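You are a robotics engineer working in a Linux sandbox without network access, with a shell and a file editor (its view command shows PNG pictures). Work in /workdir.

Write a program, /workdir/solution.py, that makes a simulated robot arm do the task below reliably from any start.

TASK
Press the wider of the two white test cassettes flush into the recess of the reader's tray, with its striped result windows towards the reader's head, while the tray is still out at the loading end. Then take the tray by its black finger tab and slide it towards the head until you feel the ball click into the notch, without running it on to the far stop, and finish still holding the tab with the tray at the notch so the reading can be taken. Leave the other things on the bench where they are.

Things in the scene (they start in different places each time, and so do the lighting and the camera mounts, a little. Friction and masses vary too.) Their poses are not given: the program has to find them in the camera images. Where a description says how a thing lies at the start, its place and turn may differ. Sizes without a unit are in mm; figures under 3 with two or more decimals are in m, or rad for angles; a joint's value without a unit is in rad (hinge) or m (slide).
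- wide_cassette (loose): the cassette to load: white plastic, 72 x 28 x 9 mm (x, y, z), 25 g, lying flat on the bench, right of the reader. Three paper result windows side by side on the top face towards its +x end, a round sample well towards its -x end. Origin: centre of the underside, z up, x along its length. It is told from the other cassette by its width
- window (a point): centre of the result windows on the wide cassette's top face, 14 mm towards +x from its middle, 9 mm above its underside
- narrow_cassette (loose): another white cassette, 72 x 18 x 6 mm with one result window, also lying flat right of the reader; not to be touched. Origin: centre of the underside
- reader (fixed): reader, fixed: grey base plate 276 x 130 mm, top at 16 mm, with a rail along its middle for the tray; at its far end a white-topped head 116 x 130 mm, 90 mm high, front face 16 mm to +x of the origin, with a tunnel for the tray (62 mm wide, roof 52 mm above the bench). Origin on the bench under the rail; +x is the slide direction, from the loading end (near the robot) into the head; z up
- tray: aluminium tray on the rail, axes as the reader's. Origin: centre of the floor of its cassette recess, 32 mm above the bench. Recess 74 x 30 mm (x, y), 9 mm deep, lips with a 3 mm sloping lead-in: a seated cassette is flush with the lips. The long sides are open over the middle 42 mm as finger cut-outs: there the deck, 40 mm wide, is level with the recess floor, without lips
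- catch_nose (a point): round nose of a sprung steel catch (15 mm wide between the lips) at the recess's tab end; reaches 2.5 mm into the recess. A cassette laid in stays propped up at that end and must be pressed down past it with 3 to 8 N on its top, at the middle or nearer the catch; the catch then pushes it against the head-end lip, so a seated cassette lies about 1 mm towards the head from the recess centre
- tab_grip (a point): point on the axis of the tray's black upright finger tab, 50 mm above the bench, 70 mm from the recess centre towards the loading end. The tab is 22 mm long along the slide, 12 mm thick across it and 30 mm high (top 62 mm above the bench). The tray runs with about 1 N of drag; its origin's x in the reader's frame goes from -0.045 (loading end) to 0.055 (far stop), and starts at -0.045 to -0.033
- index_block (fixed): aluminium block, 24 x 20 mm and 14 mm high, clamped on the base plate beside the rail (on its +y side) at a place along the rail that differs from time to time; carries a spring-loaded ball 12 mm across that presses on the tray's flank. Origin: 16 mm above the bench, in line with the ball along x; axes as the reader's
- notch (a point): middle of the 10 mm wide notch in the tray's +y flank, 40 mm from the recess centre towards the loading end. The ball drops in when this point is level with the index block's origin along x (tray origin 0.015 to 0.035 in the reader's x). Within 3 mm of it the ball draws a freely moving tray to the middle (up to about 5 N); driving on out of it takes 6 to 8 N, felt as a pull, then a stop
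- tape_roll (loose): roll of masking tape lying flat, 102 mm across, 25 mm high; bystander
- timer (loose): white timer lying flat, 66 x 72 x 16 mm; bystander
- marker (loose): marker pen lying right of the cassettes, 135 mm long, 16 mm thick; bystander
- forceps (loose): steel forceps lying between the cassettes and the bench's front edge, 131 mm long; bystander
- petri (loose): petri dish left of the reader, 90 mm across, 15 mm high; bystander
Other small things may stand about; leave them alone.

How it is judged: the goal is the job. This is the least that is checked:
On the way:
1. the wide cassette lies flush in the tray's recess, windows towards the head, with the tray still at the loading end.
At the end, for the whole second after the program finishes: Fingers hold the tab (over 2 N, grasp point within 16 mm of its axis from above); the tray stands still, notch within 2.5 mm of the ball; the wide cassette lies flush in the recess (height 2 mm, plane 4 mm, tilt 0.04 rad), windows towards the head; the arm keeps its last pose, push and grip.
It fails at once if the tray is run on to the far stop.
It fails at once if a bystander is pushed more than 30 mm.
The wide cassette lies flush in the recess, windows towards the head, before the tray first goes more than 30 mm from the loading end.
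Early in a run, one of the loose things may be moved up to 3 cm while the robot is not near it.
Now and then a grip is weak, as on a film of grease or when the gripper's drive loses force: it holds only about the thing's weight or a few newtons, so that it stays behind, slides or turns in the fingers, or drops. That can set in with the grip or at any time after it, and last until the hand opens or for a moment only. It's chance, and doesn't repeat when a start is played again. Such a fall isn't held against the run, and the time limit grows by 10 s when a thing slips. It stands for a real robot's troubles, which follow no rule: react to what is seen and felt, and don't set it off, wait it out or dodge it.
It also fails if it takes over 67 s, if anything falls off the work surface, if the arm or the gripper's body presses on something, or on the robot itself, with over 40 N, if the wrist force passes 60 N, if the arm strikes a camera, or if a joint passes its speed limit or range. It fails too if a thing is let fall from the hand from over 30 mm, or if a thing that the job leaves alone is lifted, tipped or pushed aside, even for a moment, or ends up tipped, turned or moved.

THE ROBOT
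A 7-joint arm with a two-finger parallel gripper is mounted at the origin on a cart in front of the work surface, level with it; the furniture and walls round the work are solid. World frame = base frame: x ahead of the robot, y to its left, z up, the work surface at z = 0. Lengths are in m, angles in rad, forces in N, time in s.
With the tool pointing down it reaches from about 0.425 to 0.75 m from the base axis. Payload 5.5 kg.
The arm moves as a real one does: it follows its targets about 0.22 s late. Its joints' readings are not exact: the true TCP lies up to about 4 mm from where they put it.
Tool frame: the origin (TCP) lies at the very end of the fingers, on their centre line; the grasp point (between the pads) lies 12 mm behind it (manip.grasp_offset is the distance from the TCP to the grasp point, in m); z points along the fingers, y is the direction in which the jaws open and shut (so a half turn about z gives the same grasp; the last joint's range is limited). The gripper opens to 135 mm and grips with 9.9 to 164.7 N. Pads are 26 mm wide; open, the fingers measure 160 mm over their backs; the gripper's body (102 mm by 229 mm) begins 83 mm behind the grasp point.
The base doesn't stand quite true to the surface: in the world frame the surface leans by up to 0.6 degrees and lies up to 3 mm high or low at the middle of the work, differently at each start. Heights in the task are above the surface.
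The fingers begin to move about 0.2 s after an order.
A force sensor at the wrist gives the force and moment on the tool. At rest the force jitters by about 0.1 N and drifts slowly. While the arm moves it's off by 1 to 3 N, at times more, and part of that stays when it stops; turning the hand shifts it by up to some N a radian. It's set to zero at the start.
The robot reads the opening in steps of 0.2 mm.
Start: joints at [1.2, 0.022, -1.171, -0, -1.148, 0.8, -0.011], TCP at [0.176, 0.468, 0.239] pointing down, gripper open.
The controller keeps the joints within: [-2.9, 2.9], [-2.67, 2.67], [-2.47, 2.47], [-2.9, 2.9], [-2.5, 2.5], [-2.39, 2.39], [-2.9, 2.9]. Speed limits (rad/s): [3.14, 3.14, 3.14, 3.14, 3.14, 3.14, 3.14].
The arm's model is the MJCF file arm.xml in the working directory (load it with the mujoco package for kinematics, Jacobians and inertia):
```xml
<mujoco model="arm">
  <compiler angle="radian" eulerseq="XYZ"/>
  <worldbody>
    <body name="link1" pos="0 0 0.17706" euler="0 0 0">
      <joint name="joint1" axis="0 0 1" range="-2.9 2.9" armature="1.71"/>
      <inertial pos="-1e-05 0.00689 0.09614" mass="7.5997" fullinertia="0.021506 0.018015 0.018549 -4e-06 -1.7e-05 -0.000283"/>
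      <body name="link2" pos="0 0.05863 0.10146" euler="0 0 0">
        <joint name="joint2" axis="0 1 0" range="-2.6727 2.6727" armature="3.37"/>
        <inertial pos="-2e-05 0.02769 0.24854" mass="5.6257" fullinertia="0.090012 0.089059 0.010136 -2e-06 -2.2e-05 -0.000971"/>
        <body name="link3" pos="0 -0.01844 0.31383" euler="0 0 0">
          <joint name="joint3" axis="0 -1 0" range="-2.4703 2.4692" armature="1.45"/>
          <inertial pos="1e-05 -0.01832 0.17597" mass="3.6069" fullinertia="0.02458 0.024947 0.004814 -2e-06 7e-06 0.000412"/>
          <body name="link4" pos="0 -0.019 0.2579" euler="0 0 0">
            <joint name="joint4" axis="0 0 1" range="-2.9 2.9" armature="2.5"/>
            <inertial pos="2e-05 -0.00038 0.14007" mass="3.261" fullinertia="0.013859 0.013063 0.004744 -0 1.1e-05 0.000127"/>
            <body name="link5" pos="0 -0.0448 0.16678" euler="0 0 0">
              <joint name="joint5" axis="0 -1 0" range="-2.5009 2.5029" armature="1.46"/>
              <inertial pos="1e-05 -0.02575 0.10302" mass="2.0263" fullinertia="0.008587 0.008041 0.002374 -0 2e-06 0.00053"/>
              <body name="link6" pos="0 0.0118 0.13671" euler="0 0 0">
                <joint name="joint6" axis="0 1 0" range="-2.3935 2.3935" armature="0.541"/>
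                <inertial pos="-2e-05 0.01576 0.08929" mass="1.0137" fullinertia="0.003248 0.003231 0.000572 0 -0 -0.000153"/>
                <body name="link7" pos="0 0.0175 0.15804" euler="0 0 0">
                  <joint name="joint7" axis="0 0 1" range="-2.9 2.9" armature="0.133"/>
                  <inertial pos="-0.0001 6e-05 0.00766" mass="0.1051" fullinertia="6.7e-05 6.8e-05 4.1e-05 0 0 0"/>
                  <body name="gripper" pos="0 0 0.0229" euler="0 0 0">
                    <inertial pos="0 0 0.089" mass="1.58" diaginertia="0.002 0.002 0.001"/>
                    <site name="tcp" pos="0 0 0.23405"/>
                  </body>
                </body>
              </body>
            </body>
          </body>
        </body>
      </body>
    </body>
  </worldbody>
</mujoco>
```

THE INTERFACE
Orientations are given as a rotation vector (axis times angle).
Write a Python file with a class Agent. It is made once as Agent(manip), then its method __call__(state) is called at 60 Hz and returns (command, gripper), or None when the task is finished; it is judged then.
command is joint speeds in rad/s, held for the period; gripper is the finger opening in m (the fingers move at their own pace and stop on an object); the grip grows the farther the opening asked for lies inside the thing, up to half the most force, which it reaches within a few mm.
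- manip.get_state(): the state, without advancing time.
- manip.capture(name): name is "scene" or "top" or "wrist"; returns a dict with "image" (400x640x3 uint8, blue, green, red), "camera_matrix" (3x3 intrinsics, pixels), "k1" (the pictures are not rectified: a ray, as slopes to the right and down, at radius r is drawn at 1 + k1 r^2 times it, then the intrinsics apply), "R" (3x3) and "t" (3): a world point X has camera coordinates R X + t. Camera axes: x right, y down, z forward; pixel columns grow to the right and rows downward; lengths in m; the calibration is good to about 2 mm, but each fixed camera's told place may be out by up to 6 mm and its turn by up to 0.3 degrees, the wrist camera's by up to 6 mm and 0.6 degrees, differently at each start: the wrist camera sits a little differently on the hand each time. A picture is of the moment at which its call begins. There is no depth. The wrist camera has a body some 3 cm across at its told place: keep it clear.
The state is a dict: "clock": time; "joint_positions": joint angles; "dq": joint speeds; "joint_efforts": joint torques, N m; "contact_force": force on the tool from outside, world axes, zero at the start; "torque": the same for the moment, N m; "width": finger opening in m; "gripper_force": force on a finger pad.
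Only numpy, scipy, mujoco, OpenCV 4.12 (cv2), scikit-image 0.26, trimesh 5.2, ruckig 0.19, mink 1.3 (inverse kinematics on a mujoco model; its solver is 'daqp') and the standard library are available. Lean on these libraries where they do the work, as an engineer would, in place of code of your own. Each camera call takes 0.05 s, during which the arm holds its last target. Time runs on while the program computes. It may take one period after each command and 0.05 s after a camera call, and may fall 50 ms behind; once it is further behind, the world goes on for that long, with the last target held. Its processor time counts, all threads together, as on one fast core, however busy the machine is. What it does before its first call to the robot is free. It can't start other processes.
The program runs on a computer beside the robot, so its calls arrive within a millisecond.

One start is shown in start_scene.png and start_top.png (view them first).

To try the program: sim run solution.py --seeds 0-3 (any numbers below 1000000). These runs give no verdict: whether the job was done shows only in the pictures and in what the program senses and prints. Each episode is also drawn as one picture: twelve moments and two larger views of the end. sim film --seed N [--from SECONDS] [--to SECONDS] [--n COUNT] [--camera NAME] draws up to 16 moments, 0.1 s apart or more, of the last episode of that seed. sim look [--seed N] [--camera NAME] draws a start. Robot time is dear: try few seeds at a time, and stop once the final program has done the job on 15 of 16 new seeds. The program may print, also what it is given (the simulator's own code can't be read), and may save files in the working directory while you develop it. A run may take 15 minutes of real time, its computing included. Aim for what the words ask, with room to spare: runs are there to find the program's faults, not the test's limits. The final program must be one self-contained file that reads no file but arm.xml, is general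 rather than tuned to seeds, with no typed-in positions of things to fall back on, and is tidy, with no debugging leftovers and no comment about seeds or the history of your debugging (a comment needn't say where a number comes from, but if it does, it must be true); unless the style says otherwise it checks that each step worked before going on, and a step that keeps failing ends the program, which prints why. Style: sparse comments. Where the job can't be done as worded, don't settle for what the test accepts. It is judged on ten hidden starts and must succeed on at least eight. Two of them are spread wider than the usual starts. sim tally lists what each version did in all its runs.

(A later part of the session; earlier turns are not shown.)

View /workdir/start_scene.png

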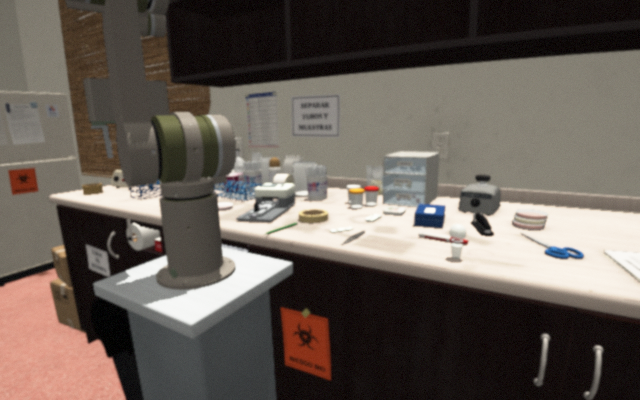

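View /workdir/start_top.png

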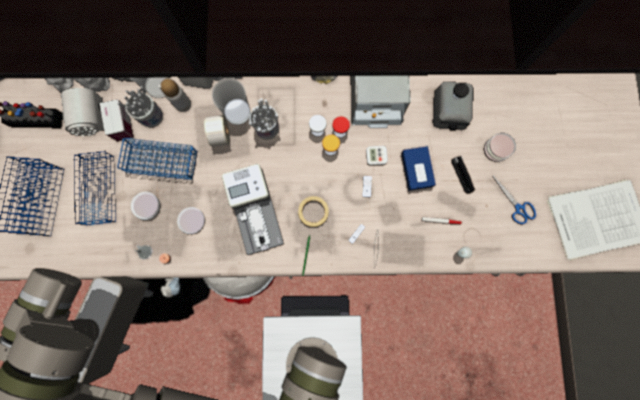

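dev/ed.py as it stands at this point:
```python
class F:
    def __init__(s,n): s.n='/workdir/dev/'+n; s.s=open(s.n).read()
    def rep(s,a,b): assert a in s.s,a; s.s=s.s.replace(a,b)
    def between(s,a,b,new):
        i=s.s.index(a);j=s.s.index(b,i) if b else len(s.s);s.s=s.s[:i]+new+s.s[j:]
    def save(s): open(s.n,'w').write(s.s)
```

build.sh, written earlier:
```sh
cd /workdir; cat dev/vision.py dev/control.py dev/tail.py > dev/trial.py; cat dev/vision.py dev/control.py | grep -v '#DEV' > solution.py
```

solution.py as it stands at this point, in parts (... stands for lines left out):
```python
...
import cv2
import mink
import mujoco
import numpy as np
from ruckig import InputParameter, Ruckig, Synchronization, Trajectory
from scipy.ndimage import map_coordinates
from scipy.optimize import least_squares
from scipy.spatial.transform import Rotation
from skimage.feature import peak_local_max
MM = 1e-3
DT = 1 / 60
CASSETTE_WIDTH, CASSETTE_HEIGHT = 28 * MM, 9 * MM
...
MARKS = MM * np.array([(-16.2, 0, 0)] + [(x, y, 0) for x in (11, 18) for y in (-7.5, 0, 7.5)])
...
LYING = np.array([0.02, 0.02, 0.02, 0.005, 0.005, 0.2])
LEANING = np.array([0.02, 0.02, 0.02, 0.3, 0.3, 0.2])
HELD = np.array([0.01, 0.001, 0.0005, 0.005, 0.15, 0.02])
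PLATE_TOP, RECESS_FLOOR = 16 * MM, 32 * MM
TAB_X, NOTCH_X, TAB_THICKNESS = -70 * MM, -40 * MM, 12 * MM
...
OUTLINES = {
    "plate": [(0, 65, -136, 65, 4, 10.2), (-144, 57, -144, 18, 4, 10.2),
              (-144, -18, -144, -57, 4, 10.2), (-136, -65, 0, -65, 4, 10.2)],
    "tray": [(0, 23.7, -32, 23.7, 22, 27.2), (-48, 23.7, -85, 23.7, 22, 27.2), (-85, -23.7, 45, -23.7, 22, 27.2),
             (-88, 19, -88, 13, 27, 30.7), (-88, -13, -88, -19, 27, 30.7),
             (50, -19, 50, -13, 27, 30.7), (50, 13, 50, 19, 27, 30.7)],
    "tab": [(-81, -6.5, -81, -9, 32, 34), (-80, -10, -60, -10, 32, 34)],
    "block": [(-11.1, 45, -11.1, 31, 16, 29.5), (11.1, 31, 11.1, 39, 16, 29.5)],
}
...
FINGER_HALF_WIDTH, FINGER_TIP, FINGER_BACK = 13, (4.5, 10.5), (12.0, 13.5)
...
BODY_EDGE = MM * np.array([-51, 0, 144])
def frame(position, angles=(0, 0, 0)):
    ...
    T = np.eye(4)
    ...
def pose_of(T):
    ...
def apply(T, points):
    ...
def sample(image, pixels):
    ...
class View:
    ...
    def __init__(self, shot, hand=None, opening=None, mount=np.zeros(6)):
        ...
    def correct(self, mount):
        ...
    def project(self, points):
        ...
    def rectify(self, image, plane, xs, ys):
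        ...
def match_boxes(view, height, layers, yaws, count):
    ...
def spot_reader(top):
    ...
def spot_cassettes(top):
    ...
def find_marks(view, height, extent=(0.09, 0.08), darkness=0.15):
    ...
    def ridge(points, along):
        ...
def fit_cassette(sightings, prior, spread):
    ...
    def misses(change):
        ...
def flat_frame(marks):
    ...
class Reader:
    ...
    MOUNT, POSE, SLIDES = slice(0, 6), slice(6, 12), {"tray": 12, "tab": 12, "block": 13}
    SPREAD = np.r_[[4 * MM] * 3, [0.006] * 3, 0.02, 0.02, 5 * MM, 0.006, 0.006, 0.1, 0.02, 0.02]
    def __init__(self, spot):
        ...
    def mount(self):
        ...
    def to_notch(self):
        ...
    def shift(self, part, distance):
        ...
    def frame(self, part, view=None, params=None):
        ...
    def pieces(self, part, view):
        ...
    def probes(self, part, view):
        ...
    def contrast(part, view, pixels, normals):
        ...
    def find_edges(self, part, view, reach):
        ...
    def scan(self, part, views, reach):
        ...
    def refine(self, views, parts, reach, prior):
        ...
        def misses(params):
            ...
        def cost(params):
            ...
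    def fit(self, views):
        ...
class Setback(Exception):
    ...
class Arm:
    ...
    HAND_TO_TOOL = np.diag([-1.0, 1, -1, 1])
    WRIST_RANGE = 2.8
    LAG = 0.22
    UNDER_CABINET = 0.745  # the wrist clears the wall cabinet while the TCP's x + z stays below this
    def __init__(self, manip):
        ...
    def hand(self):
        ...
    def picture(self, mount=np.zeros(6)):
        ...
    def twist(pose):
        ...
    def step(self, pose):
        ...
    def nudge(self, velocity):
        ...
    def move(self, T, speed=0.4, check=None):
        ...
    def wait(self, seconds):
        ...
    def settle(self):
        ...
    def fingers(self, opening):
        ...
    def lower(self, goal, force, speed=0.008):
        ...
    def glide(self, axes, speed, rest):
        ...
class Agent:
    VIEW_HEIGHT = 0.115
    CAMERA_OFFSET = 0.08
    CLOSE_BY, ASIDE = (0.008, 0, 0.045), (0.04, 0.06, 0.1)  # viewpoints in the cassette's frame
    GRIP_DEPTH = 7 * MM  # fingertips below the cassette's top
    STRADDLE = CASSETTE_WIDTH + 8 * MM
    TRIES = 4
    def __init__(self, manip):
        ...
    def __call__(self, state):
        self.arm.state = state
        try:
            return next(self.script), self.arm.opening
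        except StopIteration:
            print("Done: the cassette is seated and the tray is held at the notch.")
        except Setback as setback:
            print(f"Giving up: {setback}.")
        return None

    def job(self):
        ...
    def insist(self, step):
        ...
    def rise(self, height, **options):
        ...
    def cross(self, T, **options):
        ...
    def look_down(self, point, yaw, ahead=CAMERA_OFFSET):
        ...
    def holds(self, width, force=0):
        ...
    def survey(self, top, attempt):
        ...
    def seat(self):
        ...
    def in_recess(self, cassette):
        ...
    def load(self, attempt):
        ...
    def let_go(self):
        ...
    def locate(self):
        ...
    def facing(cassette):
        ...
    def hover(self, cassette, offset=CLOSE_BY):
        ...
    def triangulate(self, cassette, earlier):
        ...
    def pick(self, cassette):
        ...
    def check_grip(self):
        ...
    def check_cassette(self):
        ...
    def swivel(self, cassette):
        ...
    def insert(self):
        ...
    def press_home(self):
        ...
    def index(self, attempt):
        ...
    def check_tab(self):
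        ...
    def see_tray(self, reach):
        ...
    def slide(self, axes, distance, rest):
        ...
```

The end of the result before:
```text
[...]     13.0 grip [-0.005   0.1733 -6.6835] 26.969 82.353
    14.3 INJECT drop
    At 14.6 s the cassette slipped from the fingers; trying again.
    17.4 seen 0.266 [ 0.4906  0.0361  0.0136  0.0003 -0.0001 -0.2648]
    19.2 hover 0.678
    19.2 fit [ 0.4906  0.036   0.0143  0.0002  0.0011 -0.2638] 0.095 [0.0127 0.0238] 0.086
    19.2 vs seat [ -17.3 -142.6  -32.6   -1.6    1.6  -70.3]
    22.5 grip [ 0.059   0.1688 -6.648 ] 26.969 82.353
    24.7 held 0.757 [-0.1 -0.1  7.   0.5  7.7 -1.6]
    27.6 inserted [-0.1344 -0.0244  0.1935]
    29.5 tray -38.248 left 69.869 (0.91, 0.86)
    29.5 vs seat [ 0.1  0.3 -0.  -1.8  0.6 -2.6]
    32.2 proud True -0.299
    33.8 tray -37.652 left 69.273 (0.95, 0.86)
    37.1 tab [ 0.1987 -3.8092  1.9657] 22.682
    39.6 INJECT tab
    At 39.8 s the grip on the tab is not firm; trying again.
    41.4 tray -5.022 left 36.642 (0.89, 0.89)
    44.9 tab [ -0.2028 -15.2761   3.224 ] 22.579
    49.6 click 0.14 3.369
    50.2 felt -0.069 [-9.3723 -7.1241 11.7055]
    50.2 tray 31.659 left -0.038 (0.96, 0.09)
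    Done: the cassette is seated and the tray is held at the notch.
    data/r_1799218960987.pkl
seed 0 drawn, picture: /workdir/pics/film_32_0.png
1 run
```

```bash
cd /workdir/dev; python - <<'E'
from ed import F
f=F('control.py')
f.rep('''print("Done: the cassette is seated and the tray is held at the notch.")''','''print(f"Done: cassette seated, tray held {abs(self.reader.to_notch) / MM:.1f} mm from the notch.")''')
f.save()
E
sh build.sh; cat ../solution.py
```

```text
"""Load the wide cassette into the reader's tray and slide the tray to its notch."""
import cv2
import mink
import mujoco
import numpy as np
from ruckig import InputParameter, Ruckig, Synchronization, Trajectory
from scipy.ndimage import map_coordinates
from scipy.optimize import least_squares
from scipy.spatial.transform import Rotation
from skimage.feature import peak_local_max

MM = 1e-3
DT = 1 / 60

CASSETTE_WIDTH, CASSETTE_HEIGHT = 28 * MM, 9 * MM
# The sample well and the stripes of the three windows, from the middle of the top face; plain spots.
MARKS = MM * np.array([(-16.2, 0, 0)] + [(x, y, 0) for x in (11, 18) for y in (-7.5, 0, 7.5)])
BLANKS = MM * np.array([(x, y, 0) for x in (-3, 11, 18) for y in (-11.3, -3.75, 3.75, 11.3)])
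WELL_RADIUS = 3.7 * MM
# How far a fit may shift and turn the cassette from its first guess.
LYING = np.array([0.02, 0.02, 0.02, 0.005, 0.005, 0.2])
LEANING = np.array([0.02, 0.02, 0.02, 0.3, 0.3, 0.2])
HELD = np.array([0.01, 0.001, 0.0005, 0.005, 0.15, 0.02])
PLATE_TOP, RECESS_FLOOR = 16 * MM, 32 * MM
TAB_X, NOTCH_X, TAB_THICKNESS = -70 * MM, -40 * MM, 12 * MM

# Sides of each part in mm, run anticlockwise: x0, y0, x1, y1, lower and upper height.
OUTLINES = {
    "plate": [(0, 65, -133, 65, 4, 10.2), (-141, 57, -141, 18, 4, 10.2),
              (-141, -18, -141, -57, 4, 10.2), (-133, -65, 0, -65, 4, 10.2)],
    "tray": [(0, 23.7, -32, 23.7, 22, 27.2), (-48, 23.7, -85, 23.7, 22, 27.2), (-85, -23.7, 45, -23.7, 22, 27.2),
             (-88, 19, -88, 13, 27, 30.7), (-88, -13, -88, -19, 27, 30.7),
             (50, -19, 50, -13, 27, 30.7), (50, 13, 50, 19, 27, 30.7)],
    "tab": [(-81, -6.5, -81, -9, 32, 34), (-80, -10, -60, -10, 32, 34)],
    "block": [(-11.1, 45, -11.1, 31, 16, 29.5), (11.1, 31, 11.1, 39, 16, 29.5)],
}
# Parts the fingers must not come down on, in mm: frame, x0, x1, half width, top.
OBSTACLES = [("plate", 14, 137, 67, 95), ("tray", -81, -59, 7, 64), ("tray", -88, 50, 23, 30)]
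# Finger outline in mm: half width, then distances from the pad's face at the tip and 35 mm up.
FINGER_HALF_WIDTH, FINGER_TIP, FINGER_BACK = 13, (4.5, 10.5), (12.0, 13.5)
# Edge of the gripper's body, which fills the wrist picture below it.
BODY_EDGE = MM * np.array([-51, 0, 144])


def frame(position, angles=(0, 0, 0)):
    """Homogeneous transform from a position and roll, pitch, yaw."""
    T = np.eye(4)
    T[:3, :3] = Rotation.from_euler("xyz", angles).as_matrix()
    T[:3, 3] = position
    return T


def pose_of(T):
    return np.r_[T[:3, 3], Rotation.from_matrix(T[:3, :3]).as_euler("xyz")]


def apply(T, points):
    return np.asarray(points) @ T[:3, :3].T + T[:3, 3]


def sample(image, pixels):
    return map_coordinates(image, [pixels[..., 1], pixels[..., 0]], order=1, mode="nearest")


class View:
    """A picture with its camera model. `mount` corrects the told pose, in camera axes."""

    def __init__(self, shot, hand=None, opening=None, mount=np.zeros(6)):
        self.K, self.k1 = shot["camera_matrix"], shot["k1"]
        self.told = np.vstack([np.c_[shot["R"], shot["t"]], [0, 0, 0, 1]])
        self.hand, self.opening = hand, opening
        self.correct(mount)
        image = shot["image"].astype(np.float32) + 2
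        self.grey = image.mean(axis=2)
        # Blue over red ignores shadows and sets grey and white things off from the wood.
        tint = np.log(image[..., 0] / image[..., 2])
        self.tint = cv2.GaussianBlur(tint, (0, 0), 0.8)
        # Overexposed wood loses its colour, whereas the dull grey parts are never overexposed.
        glare = np.clip((image[..., 2] - 215) / 20, 0, 1)
        self.dull = cv2.GaussianBlur(tint + glare * (np.percentile(tint, 20) - tint), (0, 0), 0.8)

    def correct(self, mount):
        self.extrinsic = frame(mount[:3], mount[3:]) @ self.told
        self.eye = -self.extrinsic[:3, :3].T @ self.extrinsic[:3, 3]

    def project(self, points):
        local = apply(self.extrinsic, points)
        slopes = local[..., :2] / local[..., 2:]
        slopes *= 1 + self.k1 * (slopes ** 2).sum(axis=-1, keepdims=True)
        return slopes * np.diag(self.K)[:2] + self.K[:2, 2]

    def rectify(self, image, plane, xs, ys):
        """Resample on a grid in the xy plane of the frame `plane`; rows follow y."""
        x, y = np.meshgrid(xs, ys)
        pixels = self.project(apply(plane, np.stack([x, y, 0 * x], axis=-1))).astype(np.float32)
        return cv2.remap(image, pixels, None, cv2.INTER_LINEAR, borderMode=cv2.BORDER_REPLICATE)


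def match_boxes(view, height, layers, yaws, count):
    """Best (x, y, yaw) within reach; a layer is an image and its boxes (x0, x1, half width in mm, shade)."""
    step = 4 * MM
    xs, ys = np.arange(0.1, 1.0, step), np.arange(-0.8, 0.8, step)
    extent = max(np.hypot(max(-x0, x1), width) for _, boxes in layers for x0, x1, width, _ in boxes)
    half = int(extent * MM / step) + 1
    v, u = np.mgrid[-half:half + 1, -half:half + 1] * step / MM
    scores = np.zeros((len(yaws), len(ys) - 2 * half, len(xs) - 2 * half))
    for image, boxes in layers:
        bench = view.rectify(np.float32(image), frame((0, 0, height)), xs, ys)
        for score, yaw in zip(scores, yaws):
            x, y = u * np.cos(yaw) + v * np.sin(yaw), v * np.cos(yaw) - u * np.sin(yaw)
            template = np.full(x.shape, -1, np.float32)
            for x0, x1, width, shade in boxes:
                template[(x > x0) & (x < x1) & (abs(y) < width)] = shade
            match = cv2.matchTemplate(bench, template, cv2.TM_CCOEFF_NORMED, mask=np.uint8(template >= 0))
            score += np.where(abs(match) <= 1, match, 0) / len(layers)
    xs, ys = xs[half:-half], ys[half:-half]
    radius = np.hypot(*np.meshgrid(xs, ys))
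    best = scores.max(axis=0) * ((radius > 0.33) & (radius < 0.8))
    peaks = peak_local_max(best, min_distance=9, num_peaks=count, threshold_abs=0.3, exclude_border=False)
    return [np.array([xs[c], ys[r], yaws[scores[:, r, c].argmax()]]) for r, c in peaks]


def spot_reader(top):
    shades = [(-160, 60, 80, 0.8), (-141, 12, 65, 0.3), (-127, 11, 23, 1), (-120, -98, 10, 0)]
    tints = [(-160, 110, 85, 0), (-141, 110, 65, 1)]
    tint = np.clip(top.tint, *np.percentile(top.tint[top.grey > top.grey.mean()], (20, 95)))
    return match_boxes(top, PLATE_TOP, [(top.grey, shades), (tint, tints)], np.radians(np.arange(-72, 73, 4)), 1)


def spot_cassettes(top):
    tints = [(-48, 48, 26, 0), (-36, 36, 14, 1)]
    return match_boxes(top, CASSETTE_HEIGHT, [(top.tint, tints)], np.radians(np.arange(0, 180, 10)), 3)


def find_marks(view, height, extent=(0.09, 0.08), darkness=0.15):
    """Where the rays to the wide cassette's marks cross a level plane, or None if it isn't seen."""
    step = 0.5 * MM
    ahead = view.hand[:3, 0] * 0.04
    plane = frame(np.r_[(view.eye + ahead)[:2], height], (0, 0, pose_of(view.hand)[5]))
    xs, ys = (np.arange(-e, e, step) for e in extent)
    shade = np.log(view.rectify(view.grey, plane, xs, ys))
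    dy, dx = np.mgrid[-13:14, -13:14]
    radius = np.hypot(dx, dy) * step
    rim = cv2.erode(cv2.blur(shade, (3, 3)), np.uint8(abs(radius - 6 * MM) < step / 2))
    wells = peak_local_max(rim - cv2.blur(shade, (9, 9)), min_distance=14, threshold_abs=0.08, num_peaks=12)

    # Points of the plane are complex numbers here, so that a product turns and scales them.
    def at(points):
        return sample(shade, np.stack([points.real, points.imag], axis=-1))

    def ridge(points, along):
        return np.minimum(at(points - 4 * along), at(points + 4 * along)) - at(points)

    stripes, blanks = ((points - MARKS[0]) @ [1, 1j, 0] / step for points in (MARKS[1:], BLANKS))
    compass = np.exp(1j * np.radians(np.arange(0, 360, 3)))
    turns = np.outer(np.arange(0.88, 1.19, 0.02), compass).reshape(-1, 1)
    outer, inner = ((WELL_RADIUS + margin) / step * compass[::4] for margin in (0.7 * MM, -0.7 * MM))
    best_score, best = darkness, None
    for r, c in wells:
        centres = (c + 1j * r + (dx + 1j * dy) / 3).reshape(-1, 1)
        roundness = np.tanh(2 * (at(centres + outer) - at(centres + inner))).mean(axis=1)
        if roundness.max() < 0.3:
            continue
        well = np.average(centres[:, 0], weights=np.clip(roundness - 0.85 * roundness.max(), 0, None))
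        scores = np.sort(ridge(well + turns * stripes, turns), axis=1)[:, :3].mean(axis=1)
        scores -= 1.5 * np.clip(ridge(well + turns * blanks, turns), 0, None).mean(axis=1)
        if scores.max() > best_score:
            best_score, best = scores.max(), (well, turns[scores.argmax(), 0])
    if best is None:
        return None
    well, turn = best
    centres = well + turn * stripes
    patch = turn * (dx + 1j * dy)[(abs(dx) <= 3) & (abs(dy) <= 6)]
    for _ in range(2):
        points = centres[:, None] + patch
        centres = np.average(points, axis=1, weights=np.clip(ridge(points, turn) - 0.04, 1e-6, None))
    points = np.r_[well, centres] * step
    return apply(plane, np.c_[xs[0] + points.real, ys[0] + points.imag, np.zeros(len(points))])


def fit_cassette(sightings, prior, spread):
    """Frame of the top face from (eye, marks) sightings, held to `prior` by `spread`; and the misfit."""
    def misses(change):
        marks = apply(prior @ frame(change[:3], change[3:]), MARKS)
        return np.ravel([(eye + (marks - eye) * (seen[:, 2:] - eye[2]) / (marks[:, 2:] - eye[2]) - seen)[:, :2]
                         for eye, seen in sightings])

    change = least_squares(lambda c: np.r_[misses(c) / (0.2 * MM), c / spread], np.zeros(6), x_scale=spread).x
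    return prior @ frame(change[:3], change[3:]), np.sqrt(np.mean(misses(change) ** 2))


def flat_frame(marks):
    along = marks[1:].mean(axis=0) - marks[0]
    return frame(marks.mean(axis=0), (0, 0, np.arctan2(along[1], along[0]))) @ frame(-MARKS.mean(axis=0))


class Reader:
    """Reader pose, tray and block places and wrist camera mount, fitted to outlines together."""

    MOUNT, POSE, SLIDES = slice(0, 6), slice(6, 12), {"tray": 12, "tab": 12, "block": 13}
    SPREAD = np.r_[[4 * MM] * 3, [0.006] * 3, 0.02, 0.02, 5 * MM, 0.006, 0.006, 0.1, 0.02, 0.02]

    def __init__(self, spot):
        self.params = np.r_[np.zeros(6), spot[:2], 0, 0, 0, spot[2], -39 * MM, -15 * MM]

    @property
    def mount(self):
        return self.params[self.MOUNT]

    @property
    def to_notch(self):
        return self.params[self.SLIDES["block"]] - self.params[self.SLIDES["tray"]] - NOTCH_X

    def shift(self, part, distance):
        self.params[self.SLIDES[part]] += distance

    def frame(self, part, view=None, params=None):
        """Frame of a part; those of the reader have their origins at bench level."""
        if part == "fingers":
            return view.hand
        params = self.params if params is None else params
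        T = frame(params[self.POSE][:3], params[self.POSE][3:])
        if part in self.SLIDES:
            T[:3, 3] += T[:3, 0] * params[self.SLIDES[part]]
        return T

    def blocks(self, hand, opening):
        """Whether the fingertips would be inside the reader at this hand frame."""
        back = opening / MM / 2 + FINGER_BACK[0]
        tips = [(x, y, 0) for x in (-FINGER_HALF_WIDTH, 0, FINGER_HALF_WIDTH) for y in np.linspace(-back, back, 9)]
        for part, x0, x1, width, top in OBSTACLES:
            x, y, z = apply(np.linalg.inv(self.frame(part)) @ hand, MM * np.array(tips)).T / MM
            if np.any((x > x0) & (x < x1) & (abs(y) < width) & (z < top)):
                return True
        return False

    def pieces(self, part, view):
        """Silhouette of a part in its own frame, as (start, end) in mm."""
        if part == "fingers":
            x, pad = -FINGER_HALF_WIDTH, view.opening / MM / 2
            for y0, z0, y1, z1 in ((FINGER_TIP[1], 0, FINGER_TIP[0], 0), (FINGER_BACK[1], 35, FINGER_BACK[0], 2)):
                yield (x, pad + y0, z0), (x, pad + y1, z1)
                yield (x, -pad - y1, z1), (x, -pad - y0, z0)
            return
        eye = apply(np.linalg.inv(self.frame(part)), view.eye) / MM
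        for x0, y0, x1, y1, low, high in OUTLINES[part]:
            side_seen = (eye[0] - x0) * (y1 - y0) > (eye[1] - y0) * (x1 - x0)
            z = low if side_seen else high
            yield (x0, y0, z), (x1, y1, z)

    def probes(self, part, view):
        """Points on the silhouette, their pixels and the outward normals in the picture."""
        T = self.frame(part, view)
        points = MM * np.array([np.linspace(a, b, 10) for a, b in self.pieces(part, view)])
        pixels = view.project(apply(T, points))
        normals = np.gradient(pixels, axis=1)[..., ::-1] * [-1, 1]
        normals /= np.linalg.norm(normals, axis=-1, keepdims=True)
        last_row = view.project(apply(view.hand, BODY_EDGE))[1]
        seen = ((pixels > 4) & (pixels + 4 < (view.grey.shape[1], last_row))).all(axis=-1)
        return points[seen], pixels[seen], normals[seen]

    @staticmethod
    def contrast(part, view, pixels, normals):
        """How much it looks like the part's edge; about 1 on a good one."""
        image = view.dull if part in ("plate", "fingers") else view.grey
        inside, outside = sample(image, pixels - normals), sample(image, pixels + normals)
        if part == "tab":
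            return np.log(outside / inside) / 2
        return (inside - outside) / (60 if image is view.grey else 0.1)

    def find_edges(self, part, view, reach):
        points, pixels, normals = self.probes(part, view)
        offsets = np.arange(-reach, reach + 0.1, 0.25)
        contrast = self.contrast(part, view, pixels[:, None] + offsets[:, None] * normals[:, None], normals[:, None])
        peak = contrast.max(axis=1, keepdims=True)
        near = abs(offsets - offsets[contrast.argmax(axis=1), None]) < 2
        shift = np.average(near * offsets, axis=1, weights=near * np.clip(contrast - peak / 2, 1e-9, None))
        found = peak[:, 0] > 0.25
        return points[found], (pixels + shift[:, None] * normals)[found], normals[found]

    def scan(self, part, views, reach):
        """Place a sliding part where its outline matches best; False if it matches nowhere."""
        shifts = np.arange(-reach, reach, 0.1 * MM)
        votes, ends = [], []
        for view in views:
            points, _, normals = self.probes(part, view)
            moved = view.project(apply(self.frame(part), points + shifts[:, None, None] * [1, 0, 0]))
            travel = moved[-1] - moved[0]
            ends.append(abs((travel * normals).sum(axis=1)) > 0.7 * np.linalg.norm(travel, axis=1))
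            votes.append(np.tanh(self.contrast(part, view, moved, normals)))
        votes, ends = np.hstack(votes), np.hstack(ends)
        score, sides = (votes[:, which].sum(axis=1) / max(which.sum(), 1) for which in (ends, ~ends))
        best = np.argmax(score + sides / 2)
        if score[best] < 0.3:
            return False
        near = abs(shifts - shifts[best]) < 1.2 * MM
        self.shift(part, np.average(shifts, weights=near * np.clip(score - score[best] / 2, 0, None)))
< truncated lines 298-421 >
...M:
                return

    def lower(self, goal, force, speed=0.008):
        """Creep down to a point, steering out joint friction's error; True if `force` is met first."""
        rest = yield from self.settle()
        for _ in range(round((2 + (self.target[2] - goal[2]) / speed) / DT)):
            push = (self.state["contact_force"] - rest)[2]
            error = goal - self.hand[:3, 3]
            if push > force:
                return True
            if error[2] > -speed * self.LAG:
                break
            steer = 1.5 * error[:2] if push < 3 else (0, 0)
            yield self.nudge((*steer, -speed * np.clip(1 - push / force, 0.3, 1)))
        return False

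    def glide(self, axes, speed, rest):
        """One step along the first of `axes`, giving way to forces along the other two."""
        across = ((self.state["contact_force"] - rest) @ axes)[1:]
        return self.nudge(axes @ np.r_[speed, np.clip(across * 0.25 * MM, -9 * MM, 9 * MM)])


class Agent:
    VIEW_HEIGHT = 0.115
    CAMERA_OFFSET = 0.08
    CLOSE_BY, ASIDE = (0.008, 0, 0.045), (0.04, 0.06, 0.1)  # viewpoints in the cassette's frame
    GRIP_DEPTH = 7 * MM  # fingertips below the cassette's top
    STRADDLE = CASSETTE_WIDTH + 8 * MM
    TRIES = 4

    def __init__(self, manip):
        cv2.setNumThreads(1)
        self.manip = manip
        self.arm = Arm(manip)
        self.reader = None
        self.spots = []
        self.jammed = False
        self.script = self.job()

    def __call__(self, state):
        self.arm.state = state
        try:
            return next(self.script), self.arm.opening
        except StopIteration:
            print(f"Done: cassette seated, tray held {abs(self.reader.to_notch) / MM:.1f} mm from the notch.")
        except Setback as setback:
            print(f"Giving up: {setback}.")
        return None

    def job(self):
        top = View(self.manip.capture("top"))
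        self.spots = spot_cassettes(top)
        yield from self.insist(lambda attempt: self.survey(top, attempt))
        yield from self.insist(self.load)
        yield from self.insist(self.index)

    def insist(self, step):
        for attempt in range(self.TRIES - 1):
            try:
                return (yield from step(attempt))
            except Setback as setback:
                print(f"At {self.arm.state['clock']:.1f} s {setback}; trying again.")
        yield from step(self.TRIES - 1)

    def rise(self, height, **options):
        pose = self.arm.target
        yield from self.arm.move(frame((*pose[:2], max(height, pose[2])), pose[3:]), **options)

    def cross(self, T, **options):
        """Get over a pose on a level path, no lower than it."""
        yield from self.rise(T[2, 3], **options)
        yield from self.arm.move(frame((*T[:2, 3], self.arm.target[2]), pose_of(T)[3:]), **options)

    def look_down(self, point, yaw, ahead=CAMERA_OFFSET):
        """Take a picture with the hand `ahead` of a point."""
        yield from self.rise(self.VIEW_HEIGHT)
        yield from self.arm.move(frame((*point[:2], self.VIEW_HEIGHT), (0, 0, yaw)) @ frame((ahead, 0, 0)))
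        yield from self.arm.settle()
        return self.arm.picture(self.reader.mount)

    def holds(self, width, force=0):
        state = self.arm.state
        return abs(state["width"] - width) < 1.8 * MM and state["gripper_force"] >= force

    def survey(self, top, attempt):
        spots = spot_reader(top)
        if not spots:
            raise Setback("the reader is not to be seen")
        self.reader = Reader(spots[0])
        middle = apply(self.reader.frame("tray"), (-10 * MM * (1 + attempt), 0, 0))
        views = []
        for turn in (1.5, 0):
            views.append((yield from self.look_down(middle, spots[0][2] + turn - 0.15 * attempt)))
        yield from self.arm.move(self.reader.frame("tray") @ frame((0, 0, self.VIEW_HEIGHT)))
        yield from self.arm.settle()
        views.append(self.arm.picture())
        if not self.reader.fit(views):
            raise Setback("the reader's outline doesn't fit the pictures")

    def seat(self):
        """Frame of the top face of a seated cassette."""
        return self.reader.frame("tray") @ frame((0.8 * MM, 0, RECESS_FLOOR + CASSETTE_HEIGHT))

    def in_recess(self, cassette):
        error = pose_of(np.linalg.inv(self.seat()) @ cassette)
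        return np.hypot(*error[:2]) < 4 * MM and abs(error[5]) < 0.08

    def load(self, attempt):
        if attempt:
            yield from self.let_go()
        cassette = yield from self.locate()
        if self.jammed or not self.in_recess(cassette):
            if abs(Arm.twist(pose_of(cassette))) > Arm.WRIST_RANGE:
                cassette = yield from self.swivel(cassette)
            yield from self.pick(cassette)
            yield from self.insert()
        yield from self.press_home()

    def let_go(self):
        """Set down what may still be in the fingers, and search from here."""
        arm = self.arm
        here = arm.hand[:3, 3]
        self.spots.insert(0, here)
        yield from arm.settle()
        if arm.opening < CASSETTE_WIDTH and arm.state["width"] > CASSETTE_WIDTH - 2 * MM:
            yield from arm.lower(np.r_[arm.hand[:2, 3], self.reader.frame("plate")[2, 3] + 8 * MM], 5, 0.015)
        yield from arm.fingers(max(self.STRADDLE, arm.state["width"] + 4 * MM))

    def locate(self):
        self.arm.opening = self.STRADDLE
        level = self.reader.frame("plate")[2, 3] + CASSETTE_HEIGHT
        for spot in self.spots:
            # The second look has the hand above the spot, to shade a cassette washed out by glare.
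            for turn, ahead in ((0, self.CAMERA_OFFSET), (0.5, 0.01)):
                view = yield from self.look_down(spot, np.arctan2(spot[1], spot[0]) + turn, ahead)
                marks = find_marks(view, level, extent=(0.12, 0.22), darkness=0.07)
                if marks is None:
                    continue
                cassette, _ = fit_cassette([(view.eye, marks)], flat_frame(marks), LYING)
                cassette = yield from self.triangulate(cassette, (view.eye, marks))
                if cassette is not None:
                    return cassette
        raise Setback("the wide cassette is not to be seen")

    @staticmethod
    def facing(cassette):
        """The cassette's frame, turned end for end if the wrist can't line up with it."""
        if abs(Arm.twist(pose_of(cassette))) > Arm.WRIST_RANGE:
            return cassette @ frame((0, 0, 0), (0, 0, np.pi))
        return cassette

    def hover(self, cassette, offset=CLOSE_BY):
        """Sight the cassette with the hand lined up with it; None if it isn't seen."""
        above = self.facing(cassette) @ frame(offset)
        if self.reader.blocks(above, self.STRADDLE):
            above[2, 3] = self.VIEW_HEIGHT
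        yield from self.cross(above)
        yield from self.arm.move(above)
        yield from self.arm.settle()
        view = self.arm.picture(self.reader.mount)
        marks = find_marks(view, cassette[2, 3])
        return None if marks is None else (view.eye, marks)

    def triangulate(self, cassette, earlier):
        """The cassette's frame once two sightings in a row agree on it, else None."""
        for offset in (self.CLOSE_BY, self.ASIDE, self.CLOSE_BY):
            sighting = yield from self.hover(cassette, offset)
            if sighting is None:
                continue
            cassette = flat_frame(sighting[1])
            if np.linalg.norm((earlier[0] - sighting[0])[:2]) > 0.04:
                lying, lying_misfit = fit_cassette([earlier, sighting], cassette, LYING)
                leaning, leaning_misfit = fit_cassette([earlier, sighting], cassette, LEANING)
                if leaning_misfit < 0.35 * MM:
                    leans = np.arccos(leaning[2, 2]) > 0.07 and lying_misfit > leaning_misfit + 0.1 * MM
                    return leaning if leans else lying
            earlier = sighting
        return None

    def pick(self, cassette):
        arm = self.arm
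        tips = apply(cassette, (0, 0, -self.GRIP_DEPTH))
        above = cassette @ frame((0, 0, 3 * MM))
        if self.reader.blocks(above, self.STRADDLE):
            raise Setback("the cassette lies too close to the reader's parts for the fingers")
        yield from self.cross(above)
        yield from arm.move(above, speed=0.15)
        if (yield from arm.lower(tips, 4)) and arm.hand[2, 3] > tips[2] + 2.5 * MM:
            raise Setback("the fingers met something beside the cassette")
        yield from arm.fingers(CASSETTE_WIDTH - 3 * MM)
        self.check_grip()

    def check_grip(self):
        if not self.holds(CASSETTE_WIDTH, 8):
            raise Setback("the grip on the cassette is not firm")

    def check_cassette(self):
        if not self.holds(CASSETTE_WIDTH):
            raise Setback("the cassette slipped from the fingers")

    def swivel(self, cassette):
        """Turn the cassette on the spot so that the wrist can take it the right way round."""
        arm = self.arm
        turn = frame((0, 0, 0), (0, 0, -0.6 * np.sign(Arm.twist(pose_of(cassette)))))
        yield from self.pick(self.facing(cassette))
        grip, lift = frame(arm.target[:3], arm.target[3:]), frame((0, 0, 4 * MM))
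        for waypoint in (grip @ lift, grip @ lift @ turn, grip @ turn):
            yield from arm.move(waypoint, check=self.check_cassette)
        yield from arm.wait(Arm.LAG)
        yield from arm.fingers(self.STRADDLE)
        yield from self.rise(cassette[2, 3] + 0.05)
        sighting = yield from self.hover(cassette @ turn)
        if sighting is None or abs(Arm.twist(pose_of(flat_frame(sighting[1])))) > Arm.WRIST_RANGE:
            raise Setback("the cassette didn't turn with the hand")
        return flat_frame(sighting[1])

    def insert(self):
        arm = self.arm
        held = frame((0, 0, self.GRIP_DEPTH))
        above = self.seat() @ frame((0, 0, 14 * MM))
        # From the bench come in low from the side, past the head; from near the tray, over the tab.
        if apply(np.linalg.inv(above), arm.target[:3])[1] < -0.1:
            entry = above @ frame((0, -0.11, 0))
        else:
            entry = above @ frame((0, 0, 20 * MM))
        yield from self.rise(entry[2, 3], check=self.check_grip)
        yield from arm.move(entry, speed=0.3, check=self.check_cassette)
        yield from arm.move(above, speed=0.3, check=self.check_cassette)
        yield from arm.settle()
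        self.check_cassette()
        view = arm.picture(self.reader.mount)
        marks = find_marks(view, (view.hand @ held)[2, 3])
        if marks is not None:
            held = np.linalg.inv(view.hand) @ fit_cassette([(view.eye, marks)], view.hand @ held, HELD)[0]
        x, _, z, _, pitch, _ = pose_of(held)
        goal = self.seat() @ np.linalg.inv(frame((x, 0, z), (0, pitch if abs(pitch) > 0.04 else 0, 0)))
        yield from arm.move(frame((0, 0, 13 * MM)) @ goal)
        yield from arm.lower(goal[:3, 3] - (0, 0, 4 * MM), 11)
        yield from self.rise(arm.hand[2, 3])
        yield from arm.fingers(self.STRADDLE)

    def press_home(self):
        """Check the cassette's place, press on its top near the catch, and check its height."""
        arm = self.arm
        yield from self.rise(self.seat()[2, 3] + 18 * MM)
        yield from arm.move(self.seat() @ frame((6 * MM, 0, 18 * MM)))
        yield from arm.settle()
        marks = find_marks(self.see_tray(8 * MM), self.seat()[2, 3], darkness=0.07)
        if marks is None or not self.in_recess(flat_frame(marks)):
            raise Setback("the cassette is not in the recess")
        arm.opening = 0
        spot = self.seat() @ frame((-9 * MM, 0, 0))
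        yield from arm.move(spot @ frame((0, 0, 10 * MM)), speed=0.05)
        pressed = yield from arm.lower(apply(spot, (0, 0, -4 * MM)), 11)
        proud = arm.hand[2, 3] - spot[2, 3]
        yield from self.rise(self.seat()[2, 3] + 32 * MM)
        self.jammed = not pressed or proud > 1.5 * MM
        if self.jammed:
            raise Setback("the cassette doesn't lie flush")

    def index(self, attempt):
        arm, reader = self.arm, self.reader
        grip = frame((TAB_X, 0, 44 * MM))
        arm.opening = self.STRADDLE
        if attempt:
            yield from arm.fingers(self.STRADDLE)
            yield from self.rise(self.seat()[2, 3] + 32 * MM)
        else:
            yield from arm.move(reader.frame("tray") @ grip @ frame((0, 0, 29 * MM)))
        yield from arm.settle()
        self.see_tray(0.09 if attempt else 8 * MM)
        tab = reader.frame("tray") @ grip
        yield from arm.move(tab @ frame((0, 0, 29 * MM)))
        yield from arm.move(tab @ frame((0, 0, 10 * MM)), speed=0.1)
        if (yield from arm.lower(tab[:3, 3], 6)):
            raise Setback("the fingers met something on the way down to the tab")
        rest = yield from arm.wait(0.3)
        yield from arm.fingers(TAB_THICKNESS - 0.6 * MM)
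        self.check_tab()
        start = arm.hand[:3, 3]
        yield from self.slide(tab[:3, :3], reader.to_notch, rest)
        reader.shift("tray", (arm.hand[:3, 3] - start) @ tab[:3, 0])
        self.see_tray(8 * MM)
        if abs(reader.to_notch) > 2 * MM:
            raise Setback("the tray is not at the notch")
        self.check_tab()

    def check_tab(self):
        if not self.holds(TAB_THICKNESS, 8):
            raise Setback("the grip on the tab is not firm")

    def see_tray(self, reach):
        view = self.arm.picture(self.reader.mount)
        if not self.reader.scan("tab", [view], reach):
            raise Setback("the tray is not where it should be")
        return view

    def slide(self, axes, distance, rest):
        """Slide the tray until the ball's pull turns into a stop, about `distance` from here."""
        arm = self.arm
        axes = axes * [np.copysign(1, distance), 1, 1]
        notch = arm.hand[:3, 3] @ axes[:, 0] + abs(distance)
        pull, strongest = 0, -np.inf
        for tick in range(round(12 / DT)):
            self.check_tab()
            force = (arm.state["contact_force"] - rest) @ axes
            pull += 0.4 * (force[0] - pull)
            left = notch - arm.hand[:3, 3] @ axes[:, 0]
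            if left < 3 * MM:
                strongest = max(strongest, pull)
                if pull < min(strongest - 2.5, 0):
                    break
            if left < -4 * MM or pull < -15 or np.linalg.norm(force) > 48:
                raise Setback("the tray jammed or passed the notch without a click")
            speed = np.clip(min(left - 3 * MM, 0.015 * (tick * DT - 0.6)), 3 * MM, 22 * MM)
            yield arm.glide(axes, speed, rest)
        else:
            raise Setback("the tray didn't get to the notch")
        # The target has run ahead of the hand: take it back so as not to drive out of the notch.
        while (arm.target[:3] - arm.hand[:3, 3]) @ axes[:, 0] > 0:
            yield arm.nudge(-0.02 * axes[:, 0])
        yield from arm.settle()
```

```bash
cd /workdir; sim run solution.py --seeds 1000-1007
```

```text
seed 1000: ran (37.42 s, 0.95 s of it while the program computed)
  peaks (forces smoothed over 0.04 s; joint_speed as a share of its limit): {'wrist_N': 28.35, 'joint_speed': 0.55}
  printed:
    Done: cassette seated, tray held 0.1 mm from the notch.
seed 1001: ran (39.51 s, 1.07 s of it while the program computed)
  peaks (forces smoothed over 0.04 s; joint_speed as a share of its limit): {'wrist_N': 35.92, 'joint_speed': 0.62}
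  printed:
    Done: cassette seated, tray held 0.2 mm from the notch.
seed 1002: ran (37.02 s, 1.07 s of it while the program computed)
  peaks (forces smoothed over 0.04 s; joint_speed as a share of its limit): {'wrist_N': 27.03, 'joint_speed': 0.59}
  printed:
    Done: cassette seated, tray held 0.2 mm from the notch.
seed 1003: ran (36.95 s, 1.03 s of it while the program computed)
  peaks (forces smoothed over 0.04 s; joint_speed as a share of its limit): {'wrist_N': 30.27, 'joint_speed': 0.57}
  printed:
    Done: cassette seated, tray held 0.1 mm from the notch.
seed 1004: ran (36.62 s, 0.9 s of it while the program computed)
  peaks (forces smoothed over 0.04 s; joint_speed as a share of its limit): {'wrist_N': 32.35, 'joint_speed': 0.55}
  printed:
    Done: cassette seated, tray held 0.1 mm from the notch.
seed 1005: ran (37.81 s, 1.01 s of it while the program computed)
  peaks (forces smoothed over 0.04 s; joint_speed as a share of its limit): {'wrist_N': 31.83, 'joint_speed': 0.65}
  printed:
    Done: cassette seated, tray held 0.2 mm from the notch.
seed 1006: ran (37.4 s, 0.98 s of it while the program computed)
  peaks (forces smoothed over 0.04 s; joint_speed as a share of its limit): {'wrist_N': 30.27, 'joint_speed': 0.62}
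  printed:
    Done: cassette seated, tray held 0.1 mm from the notch.
seed 1007: ran (36.88 s, 1.07 s of it while the program computed)
  peaks (forces smoothed over 0.04 s; joint_speed as a share of its limit): {'wrist_N': 30.85, 'joint_speed': 0.56}
  printed:
    Done: cassette seated, tray held 0.1 mm from the notch.
seed 1000 drawn, picture: /workdir/pics/film_40_1000.png
seed 1001 drawn, picture: /workdir/pics/film_40_1001.png
seed 1002 drawn, picture: /workdir/pics/film_40_1002.png
seed 1003 drawn, picture: /workdir/pics/film_40_1003.png
seed 1004 drawn, picture: /workdir/pics/film_40_1004.png
seed 1005 drawn, picture: /workdir/pics/film_40_1005.png
seed 1006 drawn, picture: /workdir/pics/film_40_1006.png
seed 1007 drawn, picture: /workdir/pics/film_40_1007.png
8 run
```

```bash
cd /workdir; sim run solution.py --seeds 1008-1015 | grep -v drawn; sim film --seed 1001 --from 10 --to 39.4 --n 16 --camera wrist
```

```text
seed 1008: ran (39.21 s, 1.06 s of it while the program computed)
  peaks (forces smoothed over 0.04 s; joint_speed as a share of its limit): {'wrist_N': 28.04, 'joint_speed': 0.62}
  printed:
    Done: cassette seated, tray held 0.2 mm from the notch.
seed 1009: ran (40.22 s, 1.05 s of it while the program computed)
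  peaks (forces smoothed over 0.04 s; joint_speed as a share of its limit): {'wrist_N': 30.65, 'joint_speed': 0.63}
  printed:
    Done: cassette seated, tray held 0.4 mm from the notch.
seed 1010: ran (37.99 s, 0.97 s of it while the program computed)
  peaks (forces smoothed over 0.04 s; joint_speed as a share of its limit): {'wrist_N': 33.4, 'joint_speed': 0.63}
  printed:
    Done: cassette seated, tray held 0.0 mm from the notch.
seed 1011: ran (39.62 s, 0.98 s of it while the program computed)
  peaks (forces smoothed over 0.04 s; joint_speed as a share of its limit): {'wrist_N': 27.35, 'joint_speed': 0.63}
  printed:
    Done: cassette seated, tray held 0.3 mm from the notch.
seed 1012: ran (39.46 s, 0.99 s of it while the program computed)
  peaks (forces smoothed over 0.04 s; joint_speed as a share of its limit): {'wrist_N': 22.87, 'joint_speed': 0.61}
  printed:
    Done: cassette seated, tray held 0.1 mm from the notch.
seed 1013: ran (37.96 s, 1.01 s of it while the program computed)
  peaks (forces smoothed over 0.04 s; joint_speed as a share of its limit): {'wrist_N': 32.53, 'joint_speed': 0.75}
  printed:
    Done: cassette seated, tray held 0.1 mm from the notch.
seed 1014: ran (45.55 s, 1.02 s of it while the program computed)
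  peaks (forces smoothed over 0.04 s; joint_speed as a share of its limit): {'wrist_N': 27.97, 'joint_speed': 0.79}
  printed:
    Done: cassette seated, tray held 0.0 mm from the notch.
seed 1015: ran (38.93 s, 1.05 s of it while the program computed)
  peaks (forces smoothed over 0.04 s; joint_speed as a share of its limit): {'wrist_N': 28.55, 'joint_speed': 0.63}
  printed:
    Done: cassette seated, tray held 0.1 mm from the notch.
8 run
picture: /workdir/pics/part_2_1001.png
```

```bash
cd /workdir; for s in $(seq 1000 1015); do sim film --seed $s --n 2 --camera top; done | awk '{print $2}' > /tmp/m; python - <<'E'
import cv2,numpy as np
o=[]
for f in open('/tmp/m'):
    im=cv2.imread(f.strip());h,w=im.shape[:2]
    a,b=im[:,:w//2],im[:,w//2:]
    g=lambda x:cv2.cvtColor(x,cv2.COLOR_BGR2GRAY)
    o.append(cv2.resize(np.dstack([g(b),g(b),g(a)])[int(h*.2):int(h*.72),int(w*.06):int(w*.46)],(500,245)))
print(im.shape)
cv2.imwrite('pics/a.png',np.vstack([np.hstack(o[i:i+4]) for i in range(0,16,4)]))
E
sim tally | tail -25; grep -n "DEV\|note(\|KEEP\|seed" solution.py
```

View /workdir/pics/a.png

View /workdir/pics/part_2_1001.png

```text
(450, 1200, 3)
versions 1-3: 4 runs
version 4, dev/trial.py: 1 runs, on seeds 0; peak wrist force 60 N, highest fall 0 mm, largest shift of a thing to be left alone 0 mm
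version 5, dev/trial.py: 1 runs, on seeds 0; peak wrist force 40 N, highest fall 0 mm, largest shift of a thing to be left alone 0 mm
version 6, dev/trial.py: 4 runs, on seeds 5-8; peak wrist force 0 N, highest fall 0 mm, largest shift of a thing to be left alone 0 mm
version 7, dev/trial.py: 4 runs, on seeds 5-8; peak wrist force 24 N, highest fall 1 mm, largest shift of a thing to be left alone 0 mm
version 8, dev/trial.py: 4 runs, on seeds 6,8,15,20; peak wrist force 39 N, highest fall 0 mm, largest shift of a thing to be left alone 66 mm
version 9, dev/trial.py: 4 runs, on seeds 3,8,13,17; peak wrist force 31 N, highest fall 0 mm, largest shift of a thing to be left alone 0 mm
version 10, dev/trial.py: 6 runs, on seeds 1-2,4,11,13,22; peak wrist force 33 N, highest fall 0 mm, largest shift of a thing to be left alone 0 mm
version 11, dev/inj1.py: 1 runs, on seeds 0; peak wrist force 32 N, highest fall 21 mm, largest shift of a thing to be left alone 0 mm
version 12, dev/inj2.py: 1 runs, on seeds 3; peak wrist force 35 N, highest fall 22 mm, largest shift of a thing to be left alone 0 mm
version 13, dev/inj3.py: 1 runs, on seeds 17; peak wrist force 70 N, highest fall 6 mm, largest shift of a thing to be left alone 0 mm
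version 14, dev/inj1.py: 1 runs, on seeds 0; peak wrist force 24 N, highest fall 23 mm, largest shift of a thing to be left alone 0 mm
version 15, solution.py as it stands: 16 runs, on seeds 1000-1015; peak wrist force 36 N, highest fall 0 mm, largest shift of a thing to be left alone 0 mm
```

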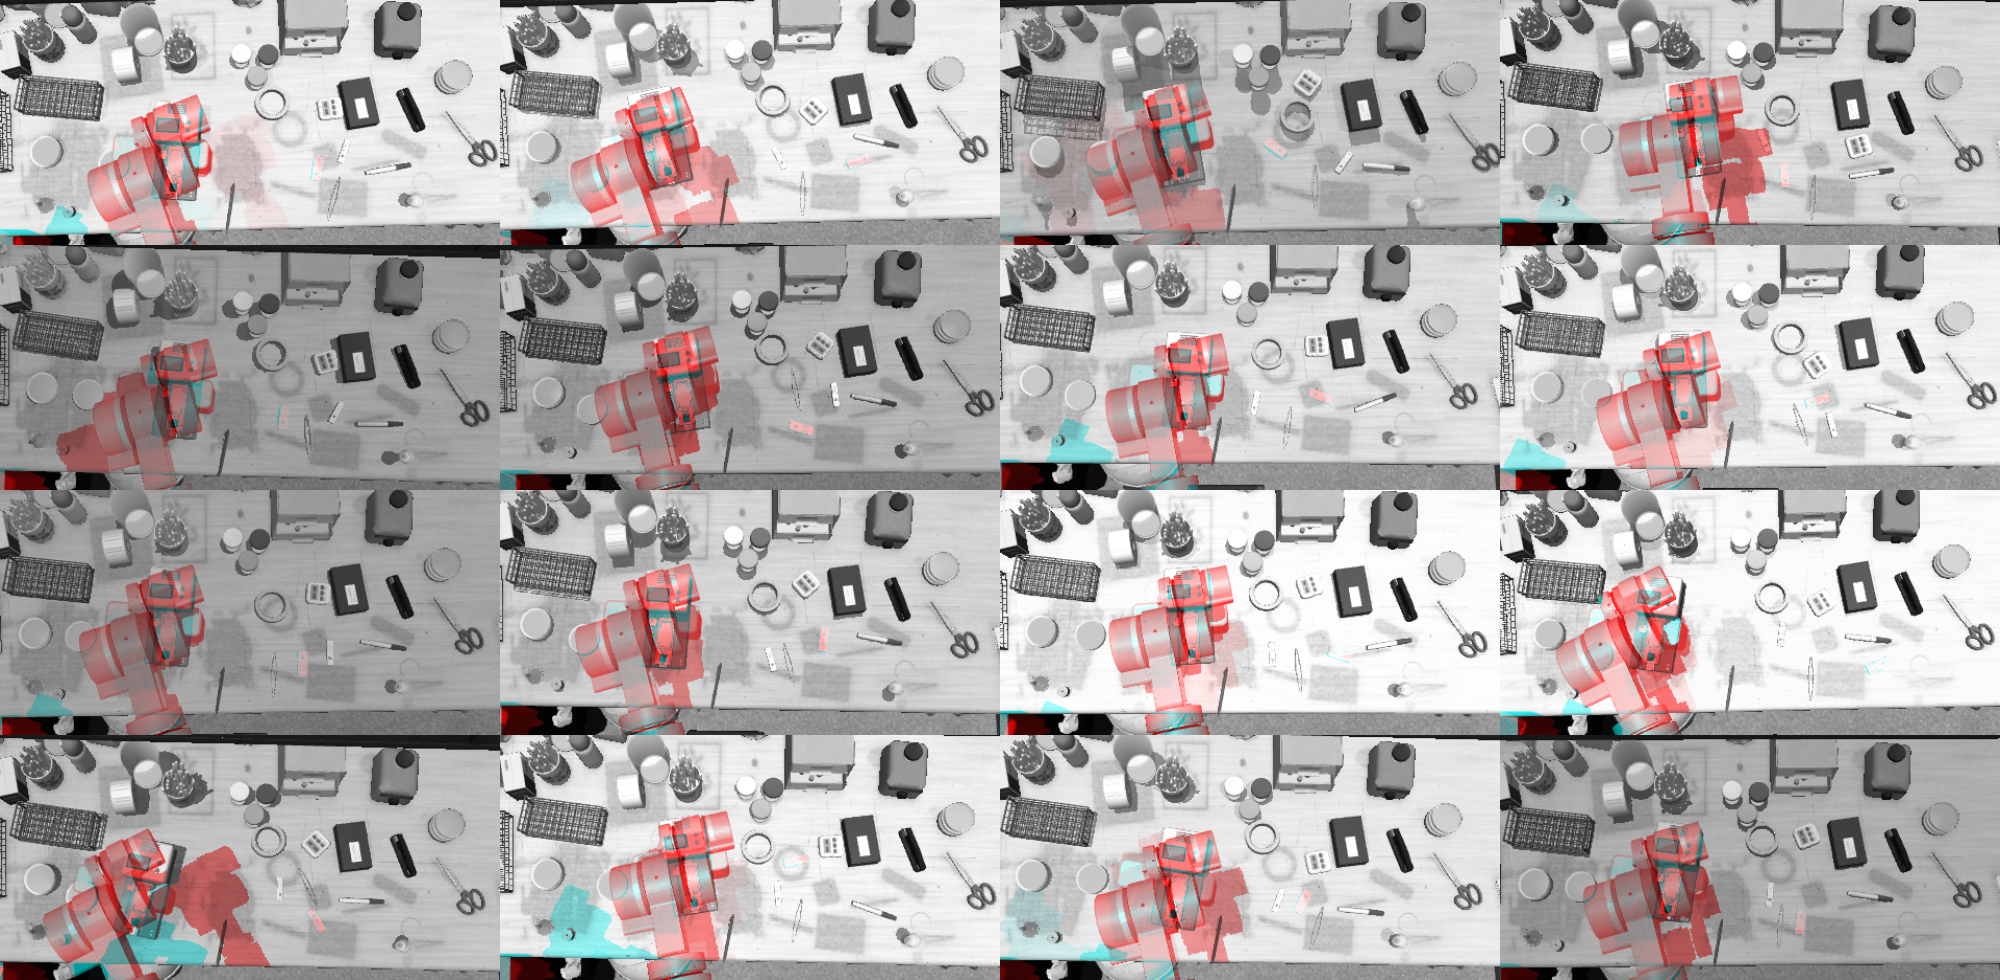

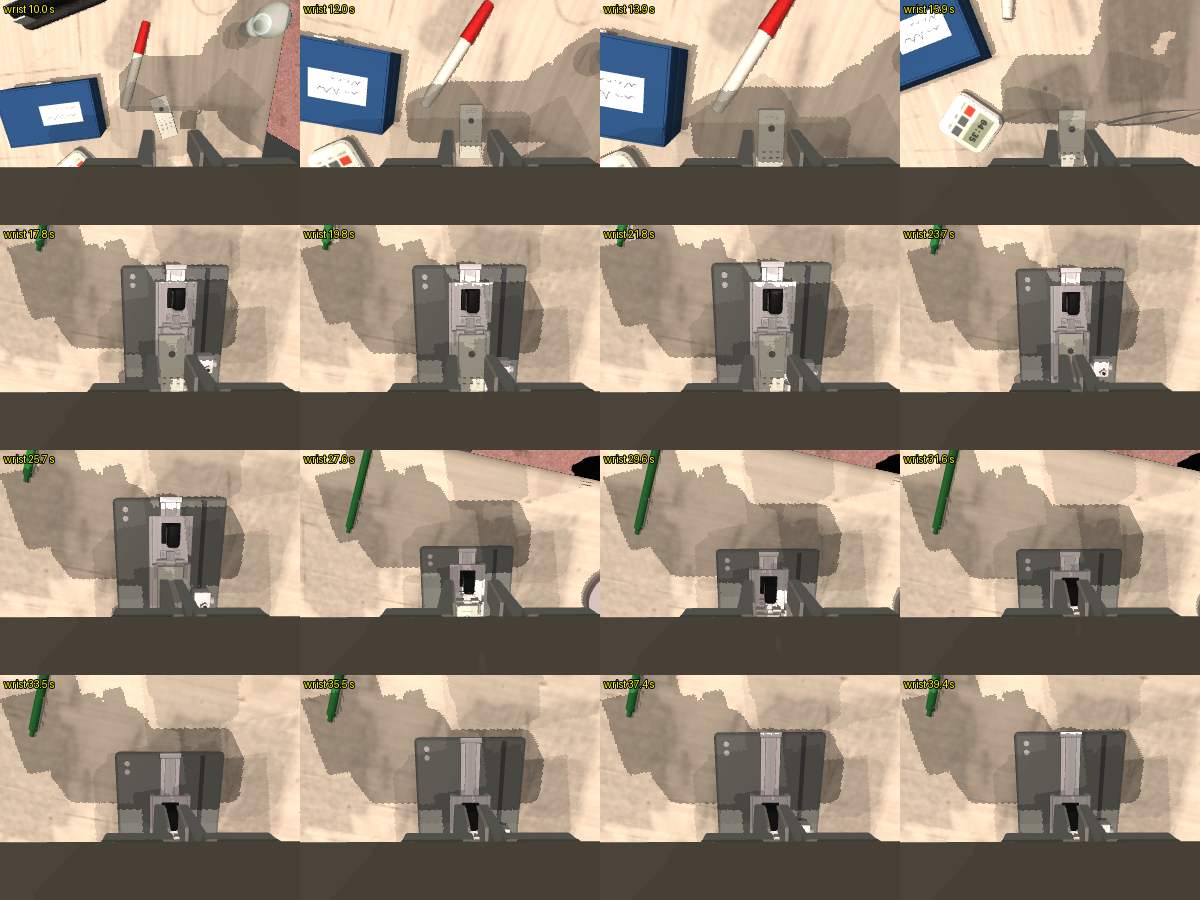

